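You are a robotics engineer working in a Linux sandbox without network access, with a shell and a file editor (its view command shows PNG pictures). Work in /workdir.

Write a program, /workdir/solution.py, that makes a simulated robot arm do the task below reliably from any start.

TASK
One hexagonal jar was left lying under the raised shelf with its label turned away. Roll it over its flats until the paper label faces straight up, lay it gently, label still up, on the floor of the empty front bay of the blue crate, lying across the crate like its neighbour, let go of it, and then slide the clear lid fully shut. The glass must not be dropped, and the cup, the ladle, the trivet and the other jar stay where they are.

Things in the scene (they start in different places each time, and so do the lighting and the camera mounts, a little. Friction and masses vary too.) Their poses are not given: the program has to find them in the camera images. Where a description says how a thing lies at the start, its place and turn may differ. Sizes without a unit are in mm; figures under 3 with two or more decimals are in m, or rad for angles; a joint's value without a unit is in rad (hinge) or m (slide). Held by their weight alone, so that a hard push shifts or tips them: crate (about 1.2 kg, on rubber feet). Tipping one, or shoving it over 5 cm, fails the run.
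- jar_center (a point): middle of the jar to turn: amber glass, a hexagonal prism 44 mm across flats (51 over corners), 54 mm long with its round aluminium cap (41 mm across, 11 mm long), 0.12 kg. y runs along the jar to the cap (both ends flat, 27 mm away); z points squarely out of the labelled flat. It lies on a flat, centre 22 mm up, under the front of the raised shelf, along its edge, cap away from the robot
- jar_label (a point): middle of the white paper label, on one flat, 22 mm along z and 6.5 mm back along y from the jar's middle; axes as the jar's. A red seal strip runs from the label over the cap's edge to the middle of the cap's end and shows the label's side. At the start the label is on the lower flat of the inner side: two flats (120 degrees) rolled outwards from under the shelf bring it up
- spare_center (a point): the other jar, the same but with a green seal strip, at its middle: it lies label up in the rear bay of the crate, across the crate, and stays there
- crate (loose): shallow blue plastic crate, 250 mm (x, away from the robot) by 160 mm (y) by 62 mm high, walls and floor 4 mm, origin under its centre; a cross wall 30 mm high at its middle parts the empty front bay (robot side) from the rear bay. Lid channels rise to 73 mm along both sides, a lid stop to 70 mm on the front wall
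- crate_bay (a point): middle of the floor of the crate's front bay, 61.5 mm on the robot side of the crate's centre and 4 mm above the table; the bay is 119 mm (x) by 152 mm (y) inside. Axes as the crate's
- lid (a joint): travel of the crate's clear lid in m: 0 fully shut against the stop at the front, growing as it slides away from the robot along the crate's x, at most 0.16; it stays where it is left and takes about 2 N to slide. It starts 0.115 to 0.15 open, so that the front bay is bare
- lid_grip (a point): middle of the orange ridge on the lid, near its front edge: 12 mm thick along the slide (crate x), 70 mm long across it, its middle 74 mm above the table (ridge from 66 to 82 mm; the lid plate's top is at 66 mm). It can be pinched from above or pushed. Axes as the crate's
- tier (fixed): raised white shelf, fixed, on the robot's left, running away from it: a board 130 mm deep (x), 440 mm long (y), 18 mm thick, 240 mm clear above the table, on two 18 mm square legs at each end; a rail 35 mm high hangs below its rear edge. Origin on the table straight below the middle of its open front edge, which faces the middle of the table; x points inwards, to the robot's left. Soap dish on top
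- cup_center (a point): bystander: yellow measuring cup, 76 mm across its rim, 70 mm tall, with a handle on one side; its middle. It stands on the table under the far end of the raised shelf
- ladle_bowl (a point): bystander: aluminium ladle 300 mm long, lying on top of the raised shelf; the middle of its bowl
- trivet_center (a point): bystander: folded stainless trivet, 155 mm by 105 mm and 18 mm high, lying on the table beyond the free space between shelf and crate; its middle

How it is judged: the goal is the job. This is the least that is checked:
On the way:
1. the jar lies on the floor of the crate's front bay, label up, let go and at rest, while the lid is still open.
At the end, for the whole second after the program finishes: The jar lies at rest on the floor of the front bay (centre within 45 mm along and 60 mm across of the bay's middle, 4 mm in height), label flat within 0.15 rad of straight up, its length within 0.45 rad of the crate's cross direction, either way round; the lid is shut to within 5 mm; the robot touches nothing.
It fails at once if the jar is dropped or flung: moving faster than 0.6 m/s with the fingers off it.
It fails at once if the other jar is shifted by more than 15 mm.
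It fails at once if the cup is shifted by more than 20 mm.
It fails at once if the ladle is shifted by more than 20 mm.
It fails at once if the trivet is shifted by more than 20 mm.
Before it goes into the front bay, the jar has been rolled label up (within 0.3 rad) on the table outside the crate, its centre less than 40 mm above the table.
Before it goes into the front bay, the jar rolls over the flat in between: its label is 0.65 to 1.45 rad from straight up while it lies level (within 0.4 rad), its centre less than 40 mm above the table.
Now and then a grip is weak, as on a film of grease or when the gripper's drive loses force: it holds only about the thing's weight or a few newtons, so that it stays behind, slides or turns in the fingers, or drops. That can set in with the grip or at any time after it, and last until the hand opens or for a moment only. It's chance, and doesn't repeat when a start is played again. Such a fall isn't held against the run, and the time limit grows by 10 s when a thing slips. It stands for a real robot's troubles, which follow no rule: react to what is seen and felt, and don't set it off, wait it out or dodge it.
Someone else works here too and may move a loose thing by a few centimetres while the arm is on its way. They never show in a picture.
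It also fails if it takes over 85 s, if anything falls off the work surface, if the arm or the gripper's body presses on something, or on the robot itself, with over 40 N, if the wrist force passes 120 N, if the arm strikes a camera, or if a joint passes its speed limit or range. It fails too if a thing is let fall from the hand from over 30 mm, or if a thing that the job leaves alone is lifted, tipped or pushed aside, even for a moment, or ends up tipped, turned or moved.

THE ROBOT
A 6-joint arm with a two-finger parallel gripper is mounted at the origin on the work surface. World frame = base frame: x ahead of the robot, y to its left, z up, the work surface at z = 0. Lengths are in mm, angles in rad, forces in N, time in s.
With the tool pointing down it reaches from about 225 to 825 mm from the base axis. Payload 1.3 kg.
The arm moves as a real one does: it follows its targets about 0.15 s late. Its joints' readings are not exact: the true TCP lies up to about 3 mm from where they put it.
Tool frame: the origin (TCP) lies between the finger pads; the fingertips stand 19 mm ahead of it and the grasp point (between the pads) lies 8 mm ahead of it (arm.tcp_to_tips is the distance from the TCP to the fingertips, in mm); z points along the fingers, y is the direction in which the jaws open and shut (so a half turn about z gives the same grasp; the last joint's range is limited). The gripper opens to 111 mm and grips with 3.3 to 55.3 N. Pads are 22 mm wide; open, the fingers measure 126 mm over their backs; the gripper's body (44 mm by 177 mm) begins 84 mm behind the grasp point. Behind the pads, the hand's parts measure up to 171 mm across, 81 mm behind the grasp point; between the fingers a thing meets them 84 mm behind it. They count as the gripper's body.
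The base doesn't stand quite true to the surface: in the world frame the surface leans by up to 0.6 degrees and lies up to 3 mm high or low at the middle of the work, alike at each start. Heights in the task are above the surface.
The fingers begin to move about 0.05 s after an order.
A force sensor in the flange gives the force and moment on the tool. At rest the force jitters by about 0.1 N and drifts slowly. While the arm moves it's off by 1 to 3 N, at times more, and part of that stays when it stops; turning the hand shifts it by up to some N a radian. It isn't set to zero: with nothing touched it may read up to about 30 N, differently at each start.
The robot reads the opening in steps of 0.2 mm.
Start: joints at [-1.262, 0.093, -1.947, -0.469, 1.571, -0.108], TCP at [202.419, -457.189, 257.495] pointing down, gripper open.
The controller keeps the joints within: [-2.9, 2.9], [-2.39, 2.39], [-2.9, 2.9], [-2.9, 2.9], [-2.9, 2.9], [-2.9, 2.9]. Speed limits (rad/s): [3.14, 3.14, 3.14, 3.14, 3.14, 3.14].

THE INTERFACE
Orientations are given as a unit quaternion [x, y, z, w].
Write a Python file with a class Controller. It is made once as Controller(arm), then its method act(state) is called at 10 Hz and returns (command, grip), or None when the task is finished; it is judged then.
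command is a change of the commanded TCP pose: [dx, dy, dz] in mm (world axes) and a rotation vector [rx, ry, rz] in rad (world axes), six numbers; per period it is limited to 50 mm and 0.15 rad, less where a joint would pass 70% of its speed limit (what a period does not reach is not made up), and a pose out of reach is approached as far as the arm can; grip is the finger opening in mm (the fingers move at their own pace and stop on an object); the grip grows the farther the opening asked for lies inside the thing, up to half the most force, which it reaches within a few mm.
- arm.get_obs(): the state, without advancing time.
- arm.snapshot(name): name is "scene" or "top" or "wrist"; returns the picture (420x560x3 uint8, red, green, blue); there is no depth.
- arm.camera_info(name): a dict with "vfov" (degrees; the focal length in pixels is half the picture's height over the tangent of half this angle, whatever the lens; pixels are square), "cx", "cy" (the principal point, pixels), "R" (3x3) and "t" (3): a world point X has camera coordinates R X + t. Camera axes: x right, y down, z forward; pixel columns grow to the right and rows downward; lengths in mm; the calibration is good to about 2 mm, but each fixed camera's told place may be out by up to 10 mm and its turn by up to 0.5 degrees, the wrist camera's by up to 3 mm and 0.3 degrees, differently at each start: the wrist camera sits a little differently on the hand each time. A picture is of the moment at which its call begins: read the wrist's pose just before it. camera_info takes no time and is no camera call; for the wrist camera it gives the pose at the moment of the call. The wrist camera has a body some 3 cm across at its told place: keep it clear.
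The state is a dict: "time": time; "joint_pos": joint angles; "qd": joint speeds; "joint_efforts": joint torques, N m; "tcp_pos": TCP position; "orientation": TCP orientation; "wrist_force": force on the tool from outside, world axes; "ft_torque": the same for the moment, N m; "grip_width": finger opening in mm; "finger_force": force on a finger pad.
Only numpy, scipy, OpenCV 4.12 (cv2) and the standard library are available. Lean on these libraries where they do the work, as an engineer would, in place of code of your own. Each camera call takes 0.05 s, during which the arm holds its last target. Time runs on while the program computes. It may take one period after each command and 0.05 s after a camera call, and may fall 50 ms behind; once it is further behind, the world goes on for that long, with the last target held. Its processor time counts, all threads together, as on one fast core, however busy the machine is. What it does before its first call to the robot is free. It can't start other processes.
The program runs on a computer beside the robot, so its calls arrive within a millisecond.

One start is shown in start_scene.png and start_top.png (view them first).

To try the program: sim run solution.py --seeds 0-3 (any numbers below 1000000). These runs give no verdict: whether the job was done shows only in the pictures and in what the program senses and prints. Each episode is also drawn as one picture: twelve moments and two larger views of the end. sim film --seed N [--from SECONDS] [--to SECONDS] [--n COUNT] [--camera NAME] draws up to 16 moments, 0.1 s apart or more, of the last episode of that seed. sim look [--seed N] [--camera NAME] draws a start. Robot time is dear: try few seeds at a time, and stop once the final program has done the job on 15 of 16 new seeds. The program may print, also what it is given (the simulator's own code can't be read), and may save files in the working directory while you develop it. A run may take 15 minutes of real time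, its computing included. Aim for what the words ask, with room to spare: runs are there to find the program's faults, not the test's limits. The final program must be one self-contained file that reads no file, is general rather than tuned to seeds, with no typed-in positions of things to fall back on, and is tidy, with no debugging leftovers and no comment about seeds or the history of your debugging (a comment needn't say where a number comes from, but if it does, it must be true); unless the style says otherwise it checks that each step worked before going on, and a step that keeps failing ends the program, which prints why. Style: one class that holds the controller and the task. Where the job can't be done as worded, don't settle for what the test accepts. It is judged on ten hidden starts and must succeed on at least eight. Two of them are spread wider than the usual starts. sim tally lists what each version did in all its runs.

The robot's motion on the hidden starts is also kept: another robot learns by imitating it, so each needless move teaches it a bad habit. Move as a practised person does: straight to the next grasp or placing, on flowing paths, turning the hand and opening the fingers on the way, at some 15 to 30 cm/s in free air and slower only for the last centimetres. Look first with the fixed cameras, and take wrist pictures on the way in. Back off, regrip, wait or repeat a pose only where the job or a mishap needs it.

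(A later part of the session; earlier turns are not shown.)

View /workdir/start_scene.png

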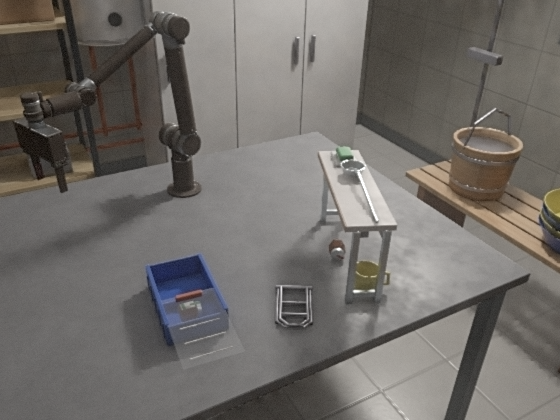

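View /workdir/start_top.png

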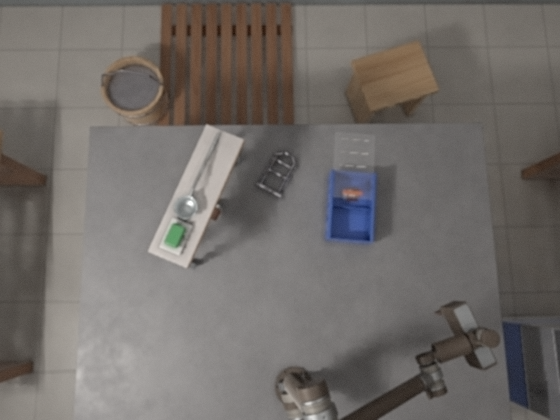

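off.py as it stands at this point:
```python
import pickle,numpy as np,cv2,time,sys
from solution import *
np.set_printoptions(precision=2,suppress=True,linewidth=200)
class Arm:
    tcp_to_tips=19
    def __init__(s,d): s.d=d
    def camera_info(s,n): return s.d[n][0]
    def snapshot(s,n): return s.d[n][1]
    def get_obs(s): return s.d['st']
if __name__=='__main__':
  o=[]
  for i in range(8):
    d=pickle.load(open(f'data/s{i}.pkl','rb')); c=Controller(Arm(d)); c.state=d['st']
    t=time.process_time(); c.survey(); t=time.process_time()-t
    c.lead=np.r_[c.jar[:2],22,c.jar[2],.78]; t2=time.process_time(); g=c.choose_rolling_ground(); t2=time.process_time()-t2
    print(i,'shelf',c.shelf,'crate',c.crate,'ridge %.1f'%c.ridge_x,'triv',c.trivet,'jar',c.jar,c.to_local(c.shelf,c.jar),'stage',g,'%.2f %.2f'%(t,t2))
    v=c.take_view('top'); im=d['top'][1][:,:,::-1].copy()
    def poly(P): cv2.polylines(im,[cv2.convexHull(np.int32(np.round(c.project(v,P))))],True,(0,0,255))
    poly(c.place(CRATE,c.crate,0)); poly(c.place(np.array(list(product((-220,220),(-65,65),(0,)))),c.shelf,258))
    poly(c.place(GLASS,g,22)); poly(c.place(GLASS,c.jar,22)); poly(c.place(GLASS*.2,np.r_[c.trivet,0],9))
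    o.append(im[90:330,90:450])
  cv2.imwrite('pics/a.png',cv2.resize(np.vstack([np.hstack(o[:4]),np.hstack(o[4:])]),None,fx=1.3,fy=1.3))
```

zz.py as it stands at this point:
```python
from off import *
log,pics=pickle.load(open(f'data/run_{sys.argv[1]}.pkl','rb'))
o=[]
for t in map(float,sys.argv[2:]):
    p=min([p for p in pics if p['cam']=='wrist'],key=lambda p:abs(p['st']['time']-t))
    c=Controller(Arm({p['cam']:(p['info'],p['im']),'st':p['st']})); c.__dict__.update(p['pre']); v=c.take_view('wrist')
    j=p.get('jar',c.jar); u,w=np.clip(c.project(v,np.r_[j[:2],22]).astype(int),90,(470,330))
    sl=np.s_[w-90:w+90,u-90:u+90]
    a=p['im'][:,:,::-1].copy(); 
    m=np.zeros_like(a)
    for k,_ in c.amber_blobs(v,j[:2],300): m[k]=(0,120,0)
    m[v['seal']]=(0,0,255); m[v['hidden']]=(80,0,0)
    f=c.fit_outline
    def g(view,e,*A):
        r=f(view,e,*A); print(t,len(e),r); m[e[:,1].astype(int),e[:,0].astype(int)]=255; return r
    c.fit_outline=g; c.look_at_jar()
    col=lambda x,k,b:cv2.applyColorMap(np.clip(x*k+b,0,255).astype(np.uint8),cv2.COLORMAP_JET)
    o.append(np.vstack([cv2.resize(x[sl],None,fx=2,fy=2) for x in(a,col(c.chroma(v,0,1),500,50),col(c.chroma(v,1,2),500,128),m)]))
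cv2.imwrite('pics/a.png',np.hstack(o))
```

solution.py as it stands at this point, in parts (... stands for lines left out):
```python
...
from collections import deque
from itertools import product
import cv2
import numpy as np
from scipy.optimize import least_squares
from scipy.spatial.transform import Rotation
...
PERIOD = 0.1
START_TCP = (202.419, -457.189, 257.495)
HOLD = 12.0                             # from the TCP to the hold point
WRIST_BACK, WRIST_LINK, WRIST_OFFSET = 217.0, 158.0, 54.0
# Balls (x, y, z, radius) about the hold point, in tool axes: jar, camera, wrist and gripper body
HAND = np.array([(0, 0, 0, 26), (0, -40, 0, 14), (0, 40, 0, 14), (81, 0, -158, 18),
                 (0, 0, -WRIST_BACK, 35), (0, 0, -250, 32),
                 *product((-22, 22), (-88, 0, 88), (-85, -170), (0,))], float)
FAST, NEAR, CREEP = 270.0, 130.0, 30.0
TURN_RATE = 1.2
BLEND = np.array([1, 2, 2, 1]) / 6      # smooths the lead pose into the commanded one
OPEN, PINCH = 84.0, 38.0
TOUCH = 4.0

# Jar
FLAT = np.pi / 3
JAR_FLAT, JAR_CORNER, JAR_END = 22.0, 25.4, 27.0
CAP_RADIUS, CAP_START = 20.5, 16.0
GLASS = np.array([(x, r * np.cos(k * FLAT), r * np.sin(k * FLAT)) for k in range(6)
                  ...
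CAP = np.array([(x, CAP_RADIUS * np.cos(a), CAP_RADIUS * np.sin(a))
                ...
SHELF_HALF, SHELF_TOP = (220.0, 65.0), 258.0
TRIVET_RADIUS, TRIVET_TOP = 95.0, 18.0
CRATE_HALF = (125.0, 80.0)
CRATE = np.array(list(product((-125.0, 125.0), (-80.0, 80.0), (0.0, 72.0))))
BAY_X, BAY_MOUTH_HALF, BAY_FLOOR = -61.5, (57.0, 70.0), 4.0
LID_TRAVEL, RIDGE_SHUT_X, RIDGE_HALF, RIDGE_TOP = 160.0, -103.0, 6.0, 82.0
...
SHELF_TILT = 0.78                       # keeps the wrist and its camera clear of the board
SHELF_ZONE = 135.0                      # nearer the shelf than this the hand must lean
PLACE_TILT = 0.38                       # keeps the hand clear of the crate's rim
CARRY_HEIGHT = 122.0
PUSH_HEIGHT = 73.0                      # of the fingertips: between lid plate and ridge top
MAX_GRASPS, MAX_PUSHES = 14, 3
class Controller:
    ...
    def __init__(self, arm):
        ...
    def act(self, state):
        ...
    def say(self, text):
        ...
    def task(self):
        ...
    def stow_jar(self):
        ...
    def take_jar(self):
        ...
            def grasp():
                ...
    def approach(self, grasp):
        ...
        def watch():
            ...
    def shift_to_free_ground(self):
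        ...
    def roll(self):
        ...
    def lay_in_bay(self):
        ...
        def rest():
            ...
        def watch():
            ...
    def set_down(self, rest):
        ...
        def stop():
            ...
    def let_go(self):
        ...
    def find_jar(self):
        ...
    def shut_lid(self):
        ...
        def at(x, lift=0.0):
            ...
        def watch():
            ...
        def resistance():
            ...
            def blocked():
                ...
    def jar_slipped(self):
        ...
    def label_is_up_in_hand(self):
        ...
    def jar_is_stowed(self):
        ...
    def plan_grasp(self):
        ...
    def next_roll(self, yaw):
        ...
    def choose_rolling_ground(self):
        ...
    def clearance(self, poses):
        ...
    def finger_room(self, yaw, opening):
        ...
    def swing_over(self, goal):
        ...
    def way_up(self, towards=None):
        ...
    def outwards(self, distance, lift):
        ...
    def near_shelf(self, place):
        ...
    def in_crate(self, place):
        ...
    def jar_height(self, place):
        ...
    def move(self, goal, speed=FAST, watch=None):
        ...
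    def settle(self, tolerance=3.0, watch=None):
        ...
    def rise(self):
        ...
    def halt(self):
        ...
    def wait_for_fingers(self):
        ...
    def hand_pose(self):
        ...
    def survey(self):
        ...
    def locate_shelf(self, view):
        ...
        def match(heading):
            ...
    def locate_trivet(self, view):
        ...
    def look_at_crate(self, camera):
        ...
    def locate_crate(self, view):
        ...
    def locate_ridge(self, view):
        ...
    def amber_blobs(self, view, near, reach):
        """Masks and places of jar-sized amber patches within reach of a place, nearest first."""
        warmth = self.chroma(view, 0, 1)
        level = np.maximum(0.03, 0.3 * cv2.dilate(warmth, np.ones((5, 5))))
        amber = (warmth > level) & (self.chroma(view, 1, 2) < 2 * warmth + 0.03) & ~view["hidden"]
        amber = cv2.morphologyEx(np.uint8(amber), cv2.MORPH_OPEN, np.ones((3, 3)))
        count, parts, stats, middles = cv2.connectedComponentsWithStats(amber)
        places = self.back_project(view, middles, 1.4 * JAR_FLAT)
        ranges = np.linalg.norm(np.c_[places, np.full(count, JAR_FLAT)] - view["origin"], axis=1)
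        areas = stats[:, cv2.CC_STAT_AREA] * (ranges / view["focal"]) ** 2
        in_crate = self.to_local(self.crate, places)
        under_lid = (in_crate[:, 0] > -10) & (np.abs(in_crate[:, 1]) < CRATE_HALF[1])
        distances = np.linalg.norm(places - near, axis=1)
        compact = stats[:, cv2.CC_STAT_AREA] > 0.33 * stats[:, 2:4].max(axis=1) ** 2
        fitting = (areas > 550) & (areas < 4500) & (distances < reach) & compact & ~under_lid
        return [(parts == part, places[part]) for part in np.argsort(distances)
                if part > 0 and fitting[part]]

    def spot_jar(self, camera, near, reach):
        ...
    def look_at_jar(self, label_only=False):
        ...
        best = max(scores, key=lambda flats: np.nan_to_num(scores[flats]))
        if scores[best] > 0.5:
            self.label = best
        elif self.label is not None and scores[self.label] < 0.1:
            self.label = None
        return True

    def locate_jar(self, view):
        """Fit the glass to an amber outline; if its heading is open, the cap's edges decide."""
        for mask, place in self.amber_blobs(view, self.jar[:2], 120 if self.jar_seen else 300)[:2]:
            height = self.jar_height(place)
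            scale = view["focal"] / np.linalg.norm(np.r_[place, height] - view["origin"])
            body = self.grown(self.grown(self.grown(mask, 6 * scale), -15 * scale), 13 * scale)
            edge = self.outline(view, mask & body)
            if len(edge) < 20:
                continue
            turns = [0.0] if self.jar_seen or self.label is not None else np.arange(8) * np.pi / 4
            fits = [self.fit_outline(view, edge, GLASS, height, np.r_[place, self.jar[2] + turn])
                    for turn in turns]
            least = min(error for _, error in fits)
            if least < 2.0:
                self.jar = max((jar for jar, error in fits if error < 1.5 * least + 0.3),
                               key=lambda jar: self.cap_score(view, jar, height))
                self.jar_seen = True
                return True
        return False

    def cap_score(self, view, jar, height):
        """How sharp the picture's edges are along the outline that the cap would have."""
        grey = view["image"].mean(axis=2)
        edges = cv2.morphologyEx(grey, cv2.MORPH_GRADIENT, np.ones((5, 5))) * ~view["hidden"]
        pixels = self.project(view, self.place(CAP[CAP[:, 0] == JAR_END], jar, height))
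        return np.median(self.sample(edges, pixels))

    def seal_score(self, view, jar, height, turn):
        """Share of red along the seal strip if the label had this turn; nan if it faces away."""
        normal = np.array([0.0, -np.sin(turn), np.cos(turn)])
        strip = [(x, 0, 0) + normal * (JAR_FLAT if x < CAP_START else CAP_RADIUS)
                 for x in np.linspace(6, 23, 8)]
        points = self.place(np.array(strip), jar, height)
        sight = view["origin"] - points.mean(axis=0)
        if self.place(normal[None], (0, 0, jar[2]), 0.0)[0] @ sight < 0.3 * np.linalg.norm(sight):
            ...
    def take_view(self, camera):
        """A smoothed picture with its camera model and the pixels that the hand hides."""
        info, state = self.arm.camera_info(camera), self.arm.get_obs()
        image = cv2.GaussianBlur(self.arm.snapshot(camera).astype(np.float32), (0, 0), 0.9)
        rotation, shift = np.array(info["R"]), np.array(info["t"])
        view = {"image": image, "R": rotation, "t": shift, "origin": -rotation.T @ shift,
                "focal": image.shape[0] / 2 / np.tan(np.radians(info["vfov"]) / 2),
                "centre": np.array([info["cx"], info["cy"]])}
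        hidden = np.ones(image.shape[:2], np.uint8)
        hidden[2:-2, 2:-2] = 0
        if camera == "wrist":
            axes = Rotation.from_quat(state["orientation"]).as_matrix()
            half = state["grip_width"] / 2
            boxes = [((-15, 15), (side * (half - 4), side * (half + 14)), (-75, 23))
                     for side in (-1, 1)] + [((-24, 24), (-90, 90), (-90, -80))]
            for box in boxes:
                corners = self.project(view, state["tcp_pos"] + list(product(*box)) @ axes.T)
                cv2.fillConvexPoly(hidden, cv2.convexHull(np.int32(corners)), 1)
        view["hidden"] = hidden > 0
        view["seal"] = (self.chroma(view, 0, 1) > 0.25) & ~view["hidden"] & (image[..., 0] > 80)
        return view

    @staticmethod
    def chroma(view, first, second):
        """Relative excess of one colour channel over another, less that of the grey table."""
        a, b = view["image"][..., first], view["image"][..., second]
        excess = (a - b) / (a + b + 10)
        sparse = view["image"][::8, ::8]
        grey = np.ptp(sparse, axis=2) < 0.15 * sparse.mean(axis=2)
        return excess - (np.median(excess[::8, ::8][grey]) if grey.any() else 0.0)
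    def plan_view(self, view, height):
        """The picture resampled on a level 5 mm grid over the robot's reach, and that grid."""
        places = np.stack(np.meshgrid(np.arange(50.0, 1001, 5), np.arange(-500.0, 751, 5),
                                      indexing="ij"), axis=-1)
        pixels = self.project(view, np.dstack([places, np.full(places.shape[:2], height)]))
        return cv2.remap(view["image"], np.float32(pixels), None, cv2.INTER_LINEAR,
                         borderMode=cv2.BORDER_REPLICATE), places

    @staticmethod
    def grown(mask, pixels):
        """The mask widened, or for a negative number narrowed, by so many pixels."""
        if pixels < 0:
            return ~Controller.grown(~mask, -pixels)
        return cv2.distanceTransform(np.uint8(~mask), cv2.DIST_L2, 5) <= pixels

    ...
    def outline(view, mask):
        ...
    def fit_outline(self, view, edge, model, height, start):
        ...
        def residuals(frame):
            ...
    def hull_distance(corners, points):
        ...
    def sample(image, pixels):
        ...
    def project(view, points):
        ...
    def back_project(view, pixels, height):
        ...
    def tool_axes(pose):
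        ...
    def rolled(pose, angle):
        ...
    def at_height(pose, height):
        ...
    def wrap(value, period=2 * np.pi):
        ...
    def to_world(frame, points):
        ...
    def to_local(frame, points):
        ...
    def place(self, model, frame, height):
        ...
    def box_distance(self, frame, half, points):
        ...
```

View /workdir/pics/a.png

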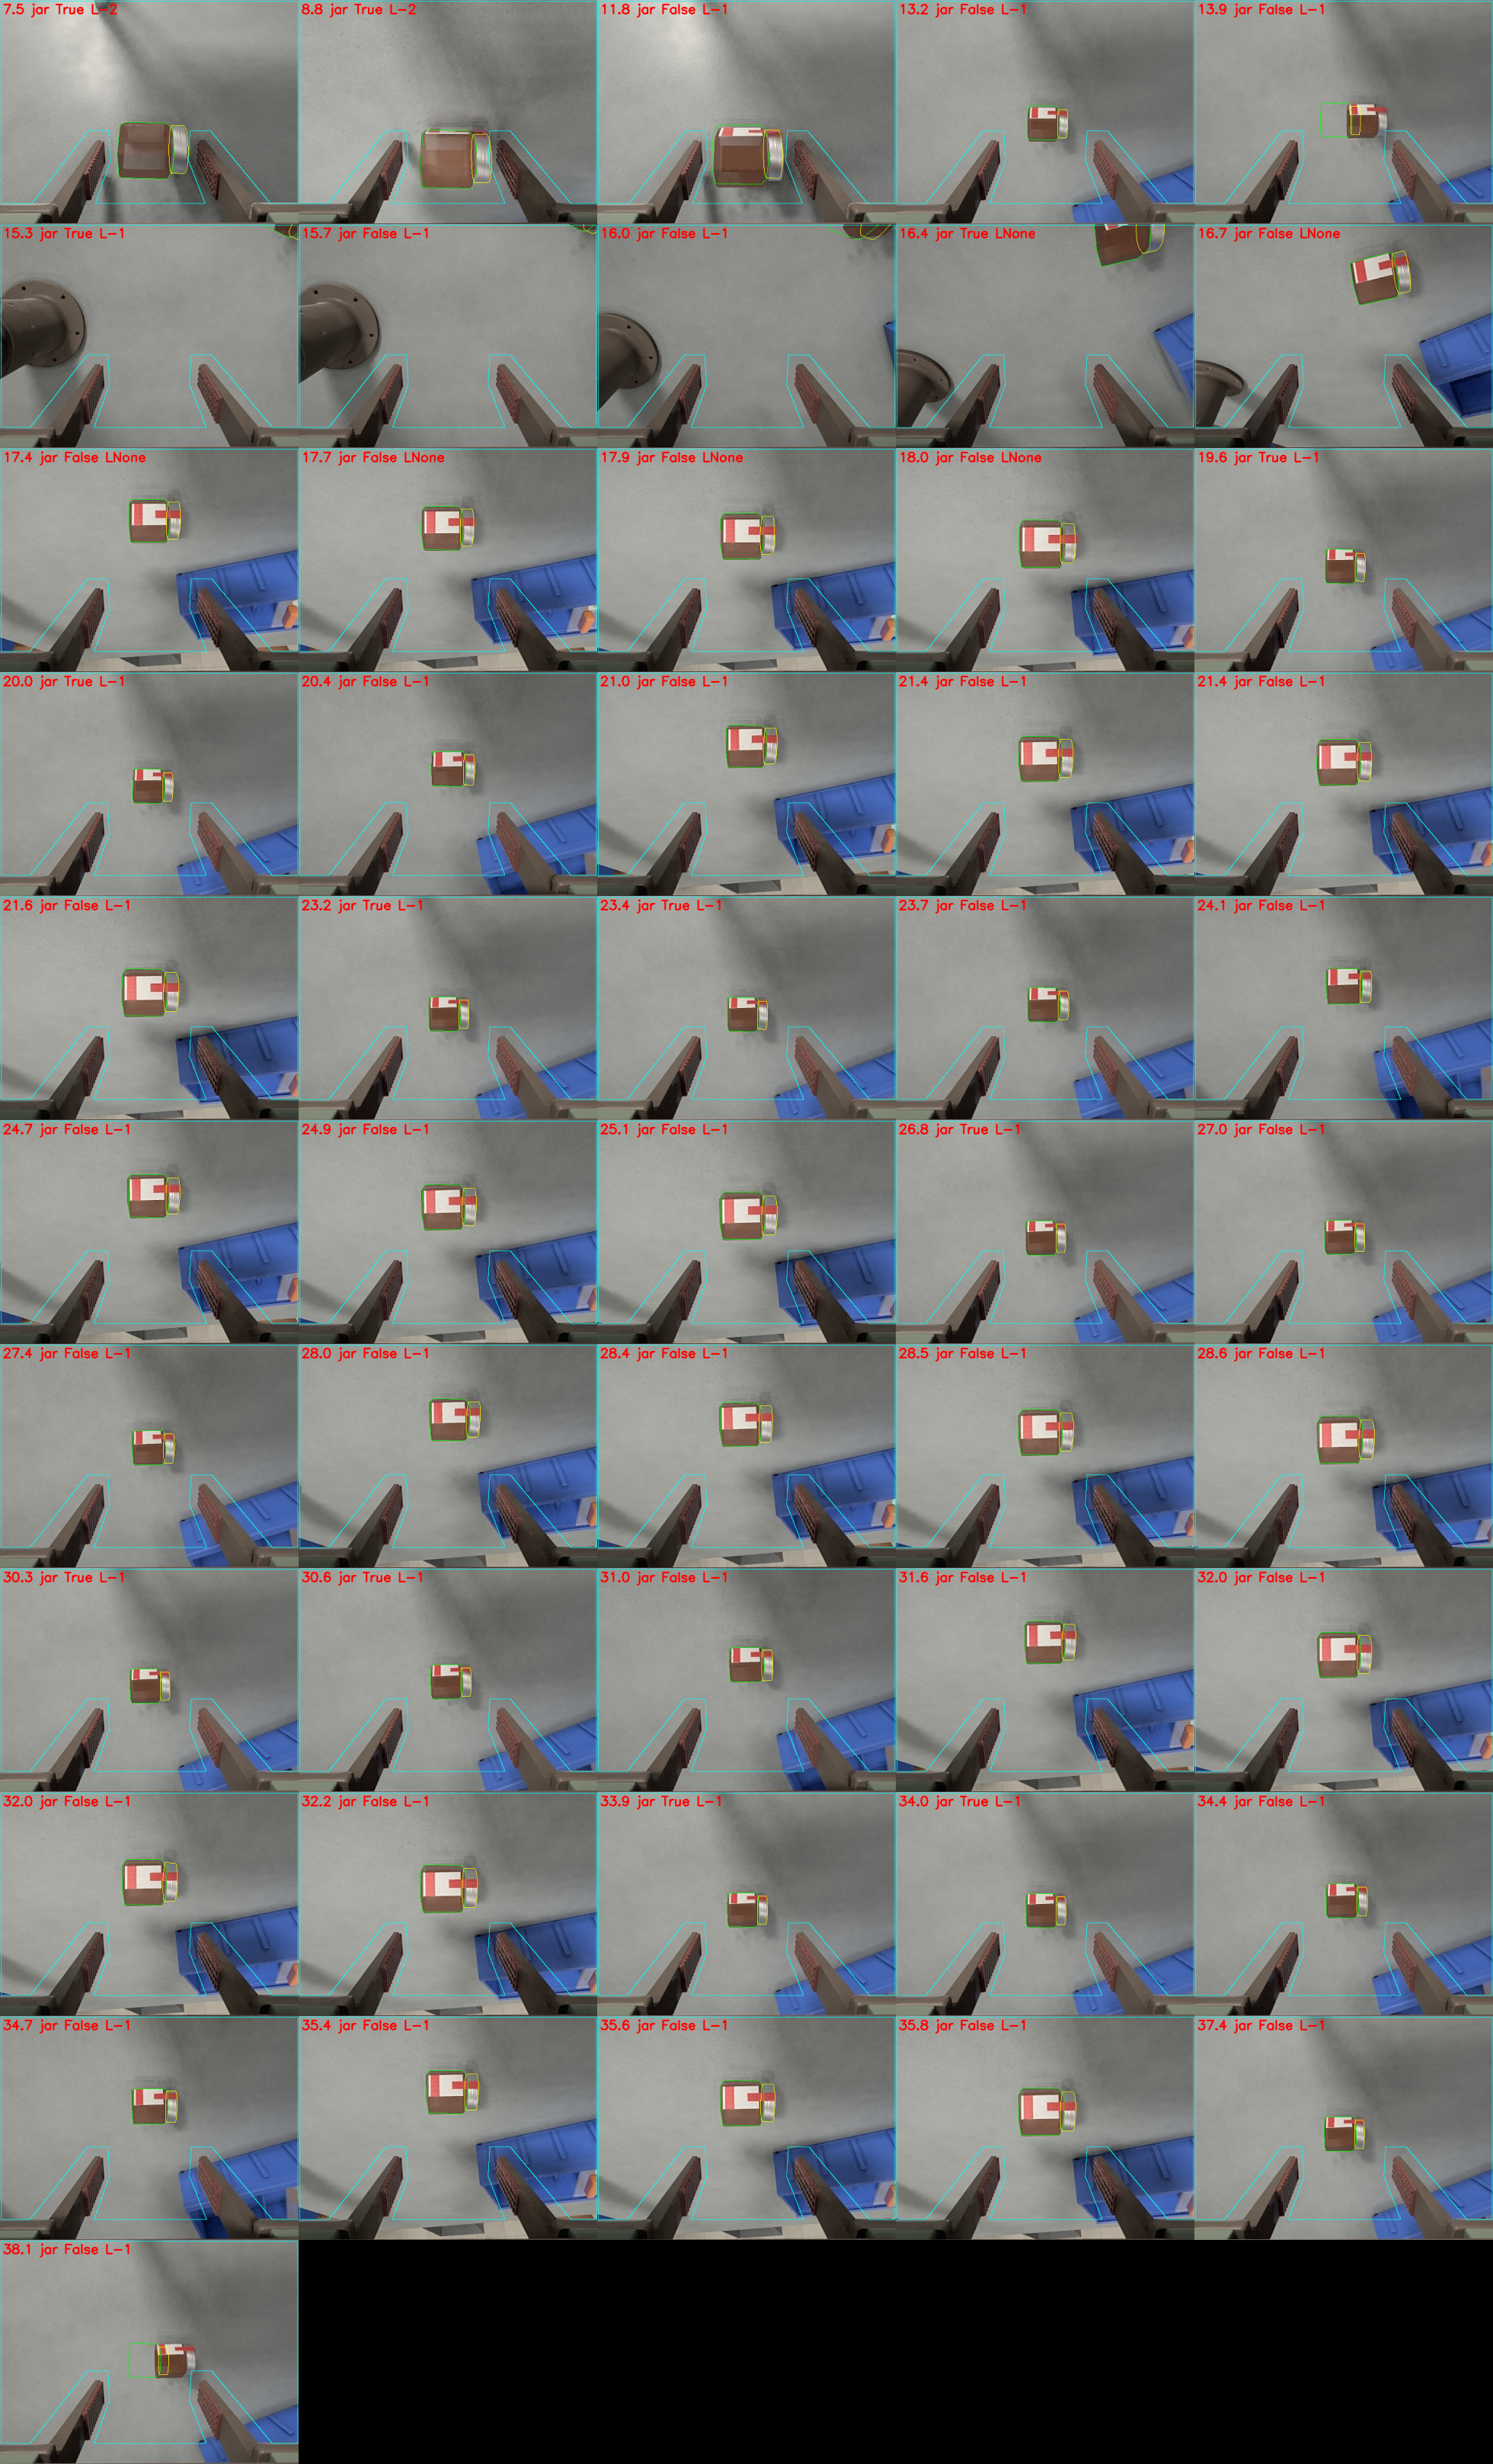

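```bash
cd /workdir; cp data/run_59579.pkl data/run_a.pkl; python3 - <<'E'
s=open('solution.py').read()
a=s.index('    def locate_jar'); b=s.index('    def cap_score')
s=s[:a]+'''    def locate_jar(self, view):
        """Fit the glass to an amber patch; if its heading is open, the cap's edges decide."""
        for mask, place in self.amber_blobs(view, self.jar[:2], 120 if self.jar_seen else 300)[:2]:
            height = self.jar_height(place)
            turns = [0.0] if self.jar_seen or self.label is not None else np.arange(8) * np.pi / 4
            fits = [self.fit_glass(view, mask, height, np.r_[place, self.jar[2] + turn])
                    for turn in turns]
            least = min(error for _, error in fits)
            if least < 1.2:
                self.jar = max((jar for jar, error in fits if error < 1.5 * least + 0.15),
                               key=lambda jar: self.cap_score(view, jar, height))
                self.jar_seen = True
                return True
        return False

    def fit_glass(self, view, mask, height, jar):
        """Fit twice, the second time without the red that lies on the cap. The error is in mm."""
        for _ in range(2):
            edge = self.outline(view, mask)
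            if len(edge) < 20:
                return jar, np.inf
            jar, error = self.fit_outline(view, edge, GLASS, height, jar)
            glass = self.silhouette(view, self.place(1.04 * GLASS, jar, height))
            cap = self.silhouette(view, self.place(CAP * (1.3, 1.4, 1.4) - (6, 0, 0), jar, height))
            mask = mask & (glass | ~cap)
        if (glass & view["hidden"]).sum() > 0.3 * glass.sum() or mask.sum() < 0.4 * glass.sum():
            return jar, np.inf
        return jar, error * np.linalg.norm(np.r_[jar[:2], height] - view["origin"]) / view["focal"]

'''+s[b:]
a=s.index('    @staticmethod\n    def grown'); b=s.index('    @staticmethod\n    def outline(')
s=s[:a]+'''    def silhouette(self, view, points):
        corners = np.int32(np.round(self.project(view, points)))
        canvas = np.zeros(view["image"].shape[:2], np.uint8)
        return cv2.fillConvexPoly(canvas, cv2.convexHull(corners), 1) > 0

'''+s[b:]
s=s.replace('''        hidden = np.ones(image.shape[:2], np.uint8)
        hidden[2:-2, 2:-2] = 0''','''        hidden = np.ones(image.shape[:2], bool)
        hidden[2:-2, 2:-2] = False''')
s=s.replace('''                corners = self.project(view, state["tcp_pos"] + list(product(*box)) @ axes.T)
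                cv2.fillConvexPoly(hidden, cv2.convexHull(np.int32(corners)), 1)
        view["hidden"] = hidden > 0''','''                hidden |= self.silhouette(view, state["tcp_pos"] + list(product(*box)) @ axes.T)
        view["hidden"] = hidden''')
s=s.replace('''        fitting = (areas > 550) & (areas < 4500) & (distances < reach) & compact & ~under_lid
''','''        radii = np.linalg.norm(places, axis=1)
        cut = np.isin(np.arange(count), np.r_[parts[[2, -3]].ravel(), parts[:, [2, -3]].ravel()])
        fitting = ((areas > 550) & (areas < 4500) & compact & ~cut & ~under_lid
                   & (distances < reach) & (radii > REACH[0]) & (radii < REACH[1]))
''')
s=s.replace("FAST, NEAR","REACH = (240.0, 820.0)\nFAST, NEAR",1)
open('solution.py','w').write(s)
E
cat > re.py <<'E'
from off import *
log,pics=pickle.load(open(f'data/run_{sys.argv[1]}.pkl','rb'))
for p in pics:
    if p.get('kind')!='jar': continue
    out=[]
    for lost in (0,1):
        c=Controller(Arm({p['cam']:(p['info'],p['im']),'st':p['st']})); c.__dict__.update(p['pre']); c.jar=c.jar.copy()
        if lost: c.jar_seen=False; c.label=None; c.jar[2]+=np.random.uniform(-3,3)
        errs=[]; f=c.fit_glass
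        def g(*a): r=f(*a); errs.append(r[1]); return r
        c.fit_glass=g
        t=time.process_time(); r=c.look_at_jar(); t=time.process_time()-t
        c.jar[2]=c.wrap(c.jar[2]); out.append(f'{r} {c.jar} L{c.label} {np.sort(errs)[:4]} {t*1000:.0f}ms')
    print('%.1f'%p['st']['time'],*out,sep=' | ')
E
mv re.py rep.py; python3 rep.py a | head -42
```

```text
2.3 | False [508.47 294.96  -0.28] L-2 [] 13ms | False [508.47 294.96   0.54] LNone [] 8ms
2.6 | False [536.06 282.49  -0.2 ] L-2 [] 10ms | False [536.06 282.49  -1.58] LNone [] 9ms
3.0 | True [537.93 279.11  -0.19] L-2 [0.56] 26ms | True [537.92 279.1   -0.19] LNone [0.56 0.56 0.66 0.66] 94ms
3.4 | True [539.39 278.99  -0.16] L-2 [0.57] 27ms | True [539.41 278.97  -0.16] LNone [0.56 0.57 0.69 0.69] 108ms
3.7 | True [540.08 279.07  -0.17] L-2 [0.58] 27ms | True [540.08 279.07  -0.17] LNone [0.58 0.58 0.7  0.7 ] 100ms
4.0 | True [540.15 278.53  -0.17] L-2 [0.37] 25ms | True [540.15 278.53  -0.17] LNone [0.37 0.37 0.48 0.48] 136ms
4.7 | True [541.08 279.11  -0.18] L-2 [0.41] 37ms | True [541.08 279.11  -0.18] LNone [0.41 0.41 0.41 0.49] 179ms
7.5 | True [400.03  57.83  -0.31] L-2 [0.28] 39ms | True [400.03  57.83  -0.31] LNone [0.28 0.28 0.53 0.53] 124ms
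8.8 | True [399.57  58.14  -0.3 ] L-2 [0.64] 27ms | True [399.43  58.09  -0.3 ] LNone [0.64 0.7  1.35 1.35] 110ms
11.8 | True [393.14  27.79  -0.33] L-1 [0.4] 32ms | True [393.16  27.78  -0.33] L-1 [0.41 0.41 1.83 1.94] 103ms
13.2 | True [391.96  28.4   -0.32] L-1 [0.52] 27ms | True [391.96  28.4   -0.32] L-1 [0.52 0.52 1.41 1.41] 92ms
13.9 | True [392.04  28.41  -0.34] L-1 [0.53] 26ms | True [392.04  28.41  -0.34] L-1 [0.53 0.53 1.42 1.42] 101ms
15.3 | False [139.17 -74.1   -0.31] L-1 [] 11ms | False [139.17 -74.1    2.34] LNone [] 11ms
15.7 | False [374.19  36.31  -0.71] L-1 [] 10ms | False [374.19  36.31  -2.63] LNone [] 9ms
16.0 | False [374.19  36.31  -0.71] L-1 [] 9ms | False [374.19  36.31  -0.38] LNone [] 9ms
16.4 | False [374.19  36.31  -0.71] L-1 [] 9ms | False [374.19  36.31   2.91] LNone [] 9ms
16.7 | True [391.82  28.98  -0.31] L-1 [0.51] 24ms | True [391.82  28.98  -0.31] L-1 [0.51 0.51 1.65 2.43] 109ms
17.4 | True [392.04  28.59  -0.29] L-1 [0.5] 25ms | True [392.04  28.59  -0.29] L-1 [0.5  1.35 2.05 2.05] 99ms
17.7 | True [391.94  28.47  -0.29] L-1 [0.47] 27ms | True [391.94  28.47  -0.29] L-1 [0.47 1.54 2.07 2.18] 95ms
17.9 | True [392.14  28.32  -0.3 ] L-1 [0.47] 27ms | True [392.14  28.32  -0.3 ] L-1 [0.47 1.53 1.97 1.97] 97ms
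18.0 | True [392.11  28.35  -0.3 ] L-1 [0.47] 28ms | True [392.11  28.35  -0.3 ] L-1 [0.47 1.41 1.41 1.94] 91ms
19.6 | True [391.99  28.44  -0.33] L-1 [0.56 0.56 1.45 1.46] 106ms | True [391.99  28.44  -0.33] L-1 [0.56 0.56 1.45 1.46] 101ms
20.0 | True [391.92  28.58  -0.32] L-1 [0.48] 26ms | True [391.92  28.58  -0.32] L-1 [0.48 1.36 1.36 1.36] 95ms
20.4 | True [391.93  28.48  -0.32] L-1 [0.5] 28ms | True [391.93  28.48  -0.32] L-1 [0.5  0.5  2.23 2.23] 106ms
21.0 | True [391.87  28.54  -0.3 ] L-1 [0.52] 28ms | True [391.87  28.54  -0.3 ] L-1 [0.52 1.46 2.14 2.14] 92ms
21.4 | True [391.9   28.34  -0.3 ] L-1 [0.48] 24ms | True [391.91  28.35  -0.3 ] L-1 [0.48 1.58 2.   2.12] 103ms
21.4 | True [391.88  28.32  -0.3 ] L-1 [0.5] 28ms | True [391.88  28.32  -0.3 ] L-1 [0.5  1.58 1.96 2.07] 93ms
21.6 | True [392.09  28.23  -0.3 ] L-1 [0.53] 25ms | True [392.09  28.23  -0.3 ] L-1 [0.53 1.66 1.7  2.04] 96ms
23.2 | True [392.05  28.52  -0.33] L-1 [0.58] 27ms | True [392.05  28.52  -0.33] L-1 [0.58 0.58 1.36 1.36] 95ms
23.4 | True [392.    28.2   -0.34] L-1 [0.61] 26ms | True [392.    28.2   -0.34] L-1 [0.61 1.4  1.4  1.4 ] 91ms
23.7 | True [391.9   28.43  -0.32] L-1 [0.54] 27ms | True [391.9   28.43  -0.32] L-1 [0.54 0.54 1.48 1.48] 100ms
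24.1 | True [391.82  28.46  -0.32] L-1 [0.54] 27ms | True [391.82  28.46  -0.32] L-1 [0.54 0.54 2.22 2.22] 98ms
24.7 | True [391.87  28.45  -0.3 ] L-1 [0.47] 25ms | True [391.87  28.45  -0.3 ] L-1 [0.47 1.61 1.66 2.08] 97ms
24.9 | True [391.89  28.34  -0.3 ] L-1 [0.5] 29ms | True [391.89  28.34  -0.3 ] L-1 [0.5  1.79 1.9  2.06] 97ms
25.1 | True [391.98  28.28  -0.3 ] L-1 [0.53] 27ms | True [391.98  28.28  -0.3 ] L-1 [0.53 1.75 1.76 1.99] 130ms
26.8 | True [391.85  28.37  -0.34] L-1 [0.54] 39ms | True [391.85  28.37  -0.34] L-1 [0.54 1.37 1.37 1.37] 143ms
27.0 | True [391.95  28.36  -0.32] L-1 [0.55] 35ms | True [391.95  28.36  -0.32] L-1 [0.55 0.55 1.45 1.45] 142ms
27.4 | True [391.9   28.64  -0.31] L-1 [0.52] 39ms | True [391.9   28.64  -0.31] L-1 [0.52 1.89 1.9  1.93] 153ms
28.0 | True [391.9   28.57  -0.3 ] L-1 [0.48] 44ms | True [391.9   28.57  -0.3 ] L-1 [0.48 1.55 2.05 2.15] 143ms
28.4 | True [391.82  28.4   -0.3 ] L-1 [0.51] 48ms | True [391.82  28.4   -0.3 ] L-1 [0.51 1.68 2.   2.22] 155ms
28.5 | True [391.93  28.31  -0.3 ] L-1 [0.51] 37ms | True [391.93  28.31  -0.3 ] L-1 [0.51 1.69 1.69 2.07] 145ms
28.6 | True [392.06  28.19  -0.31] L-1 [0.54] 43ms | True [392.06  28.19  -0.31] L-1 [0.54 1.68 2.01 2.09] 142ms
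```

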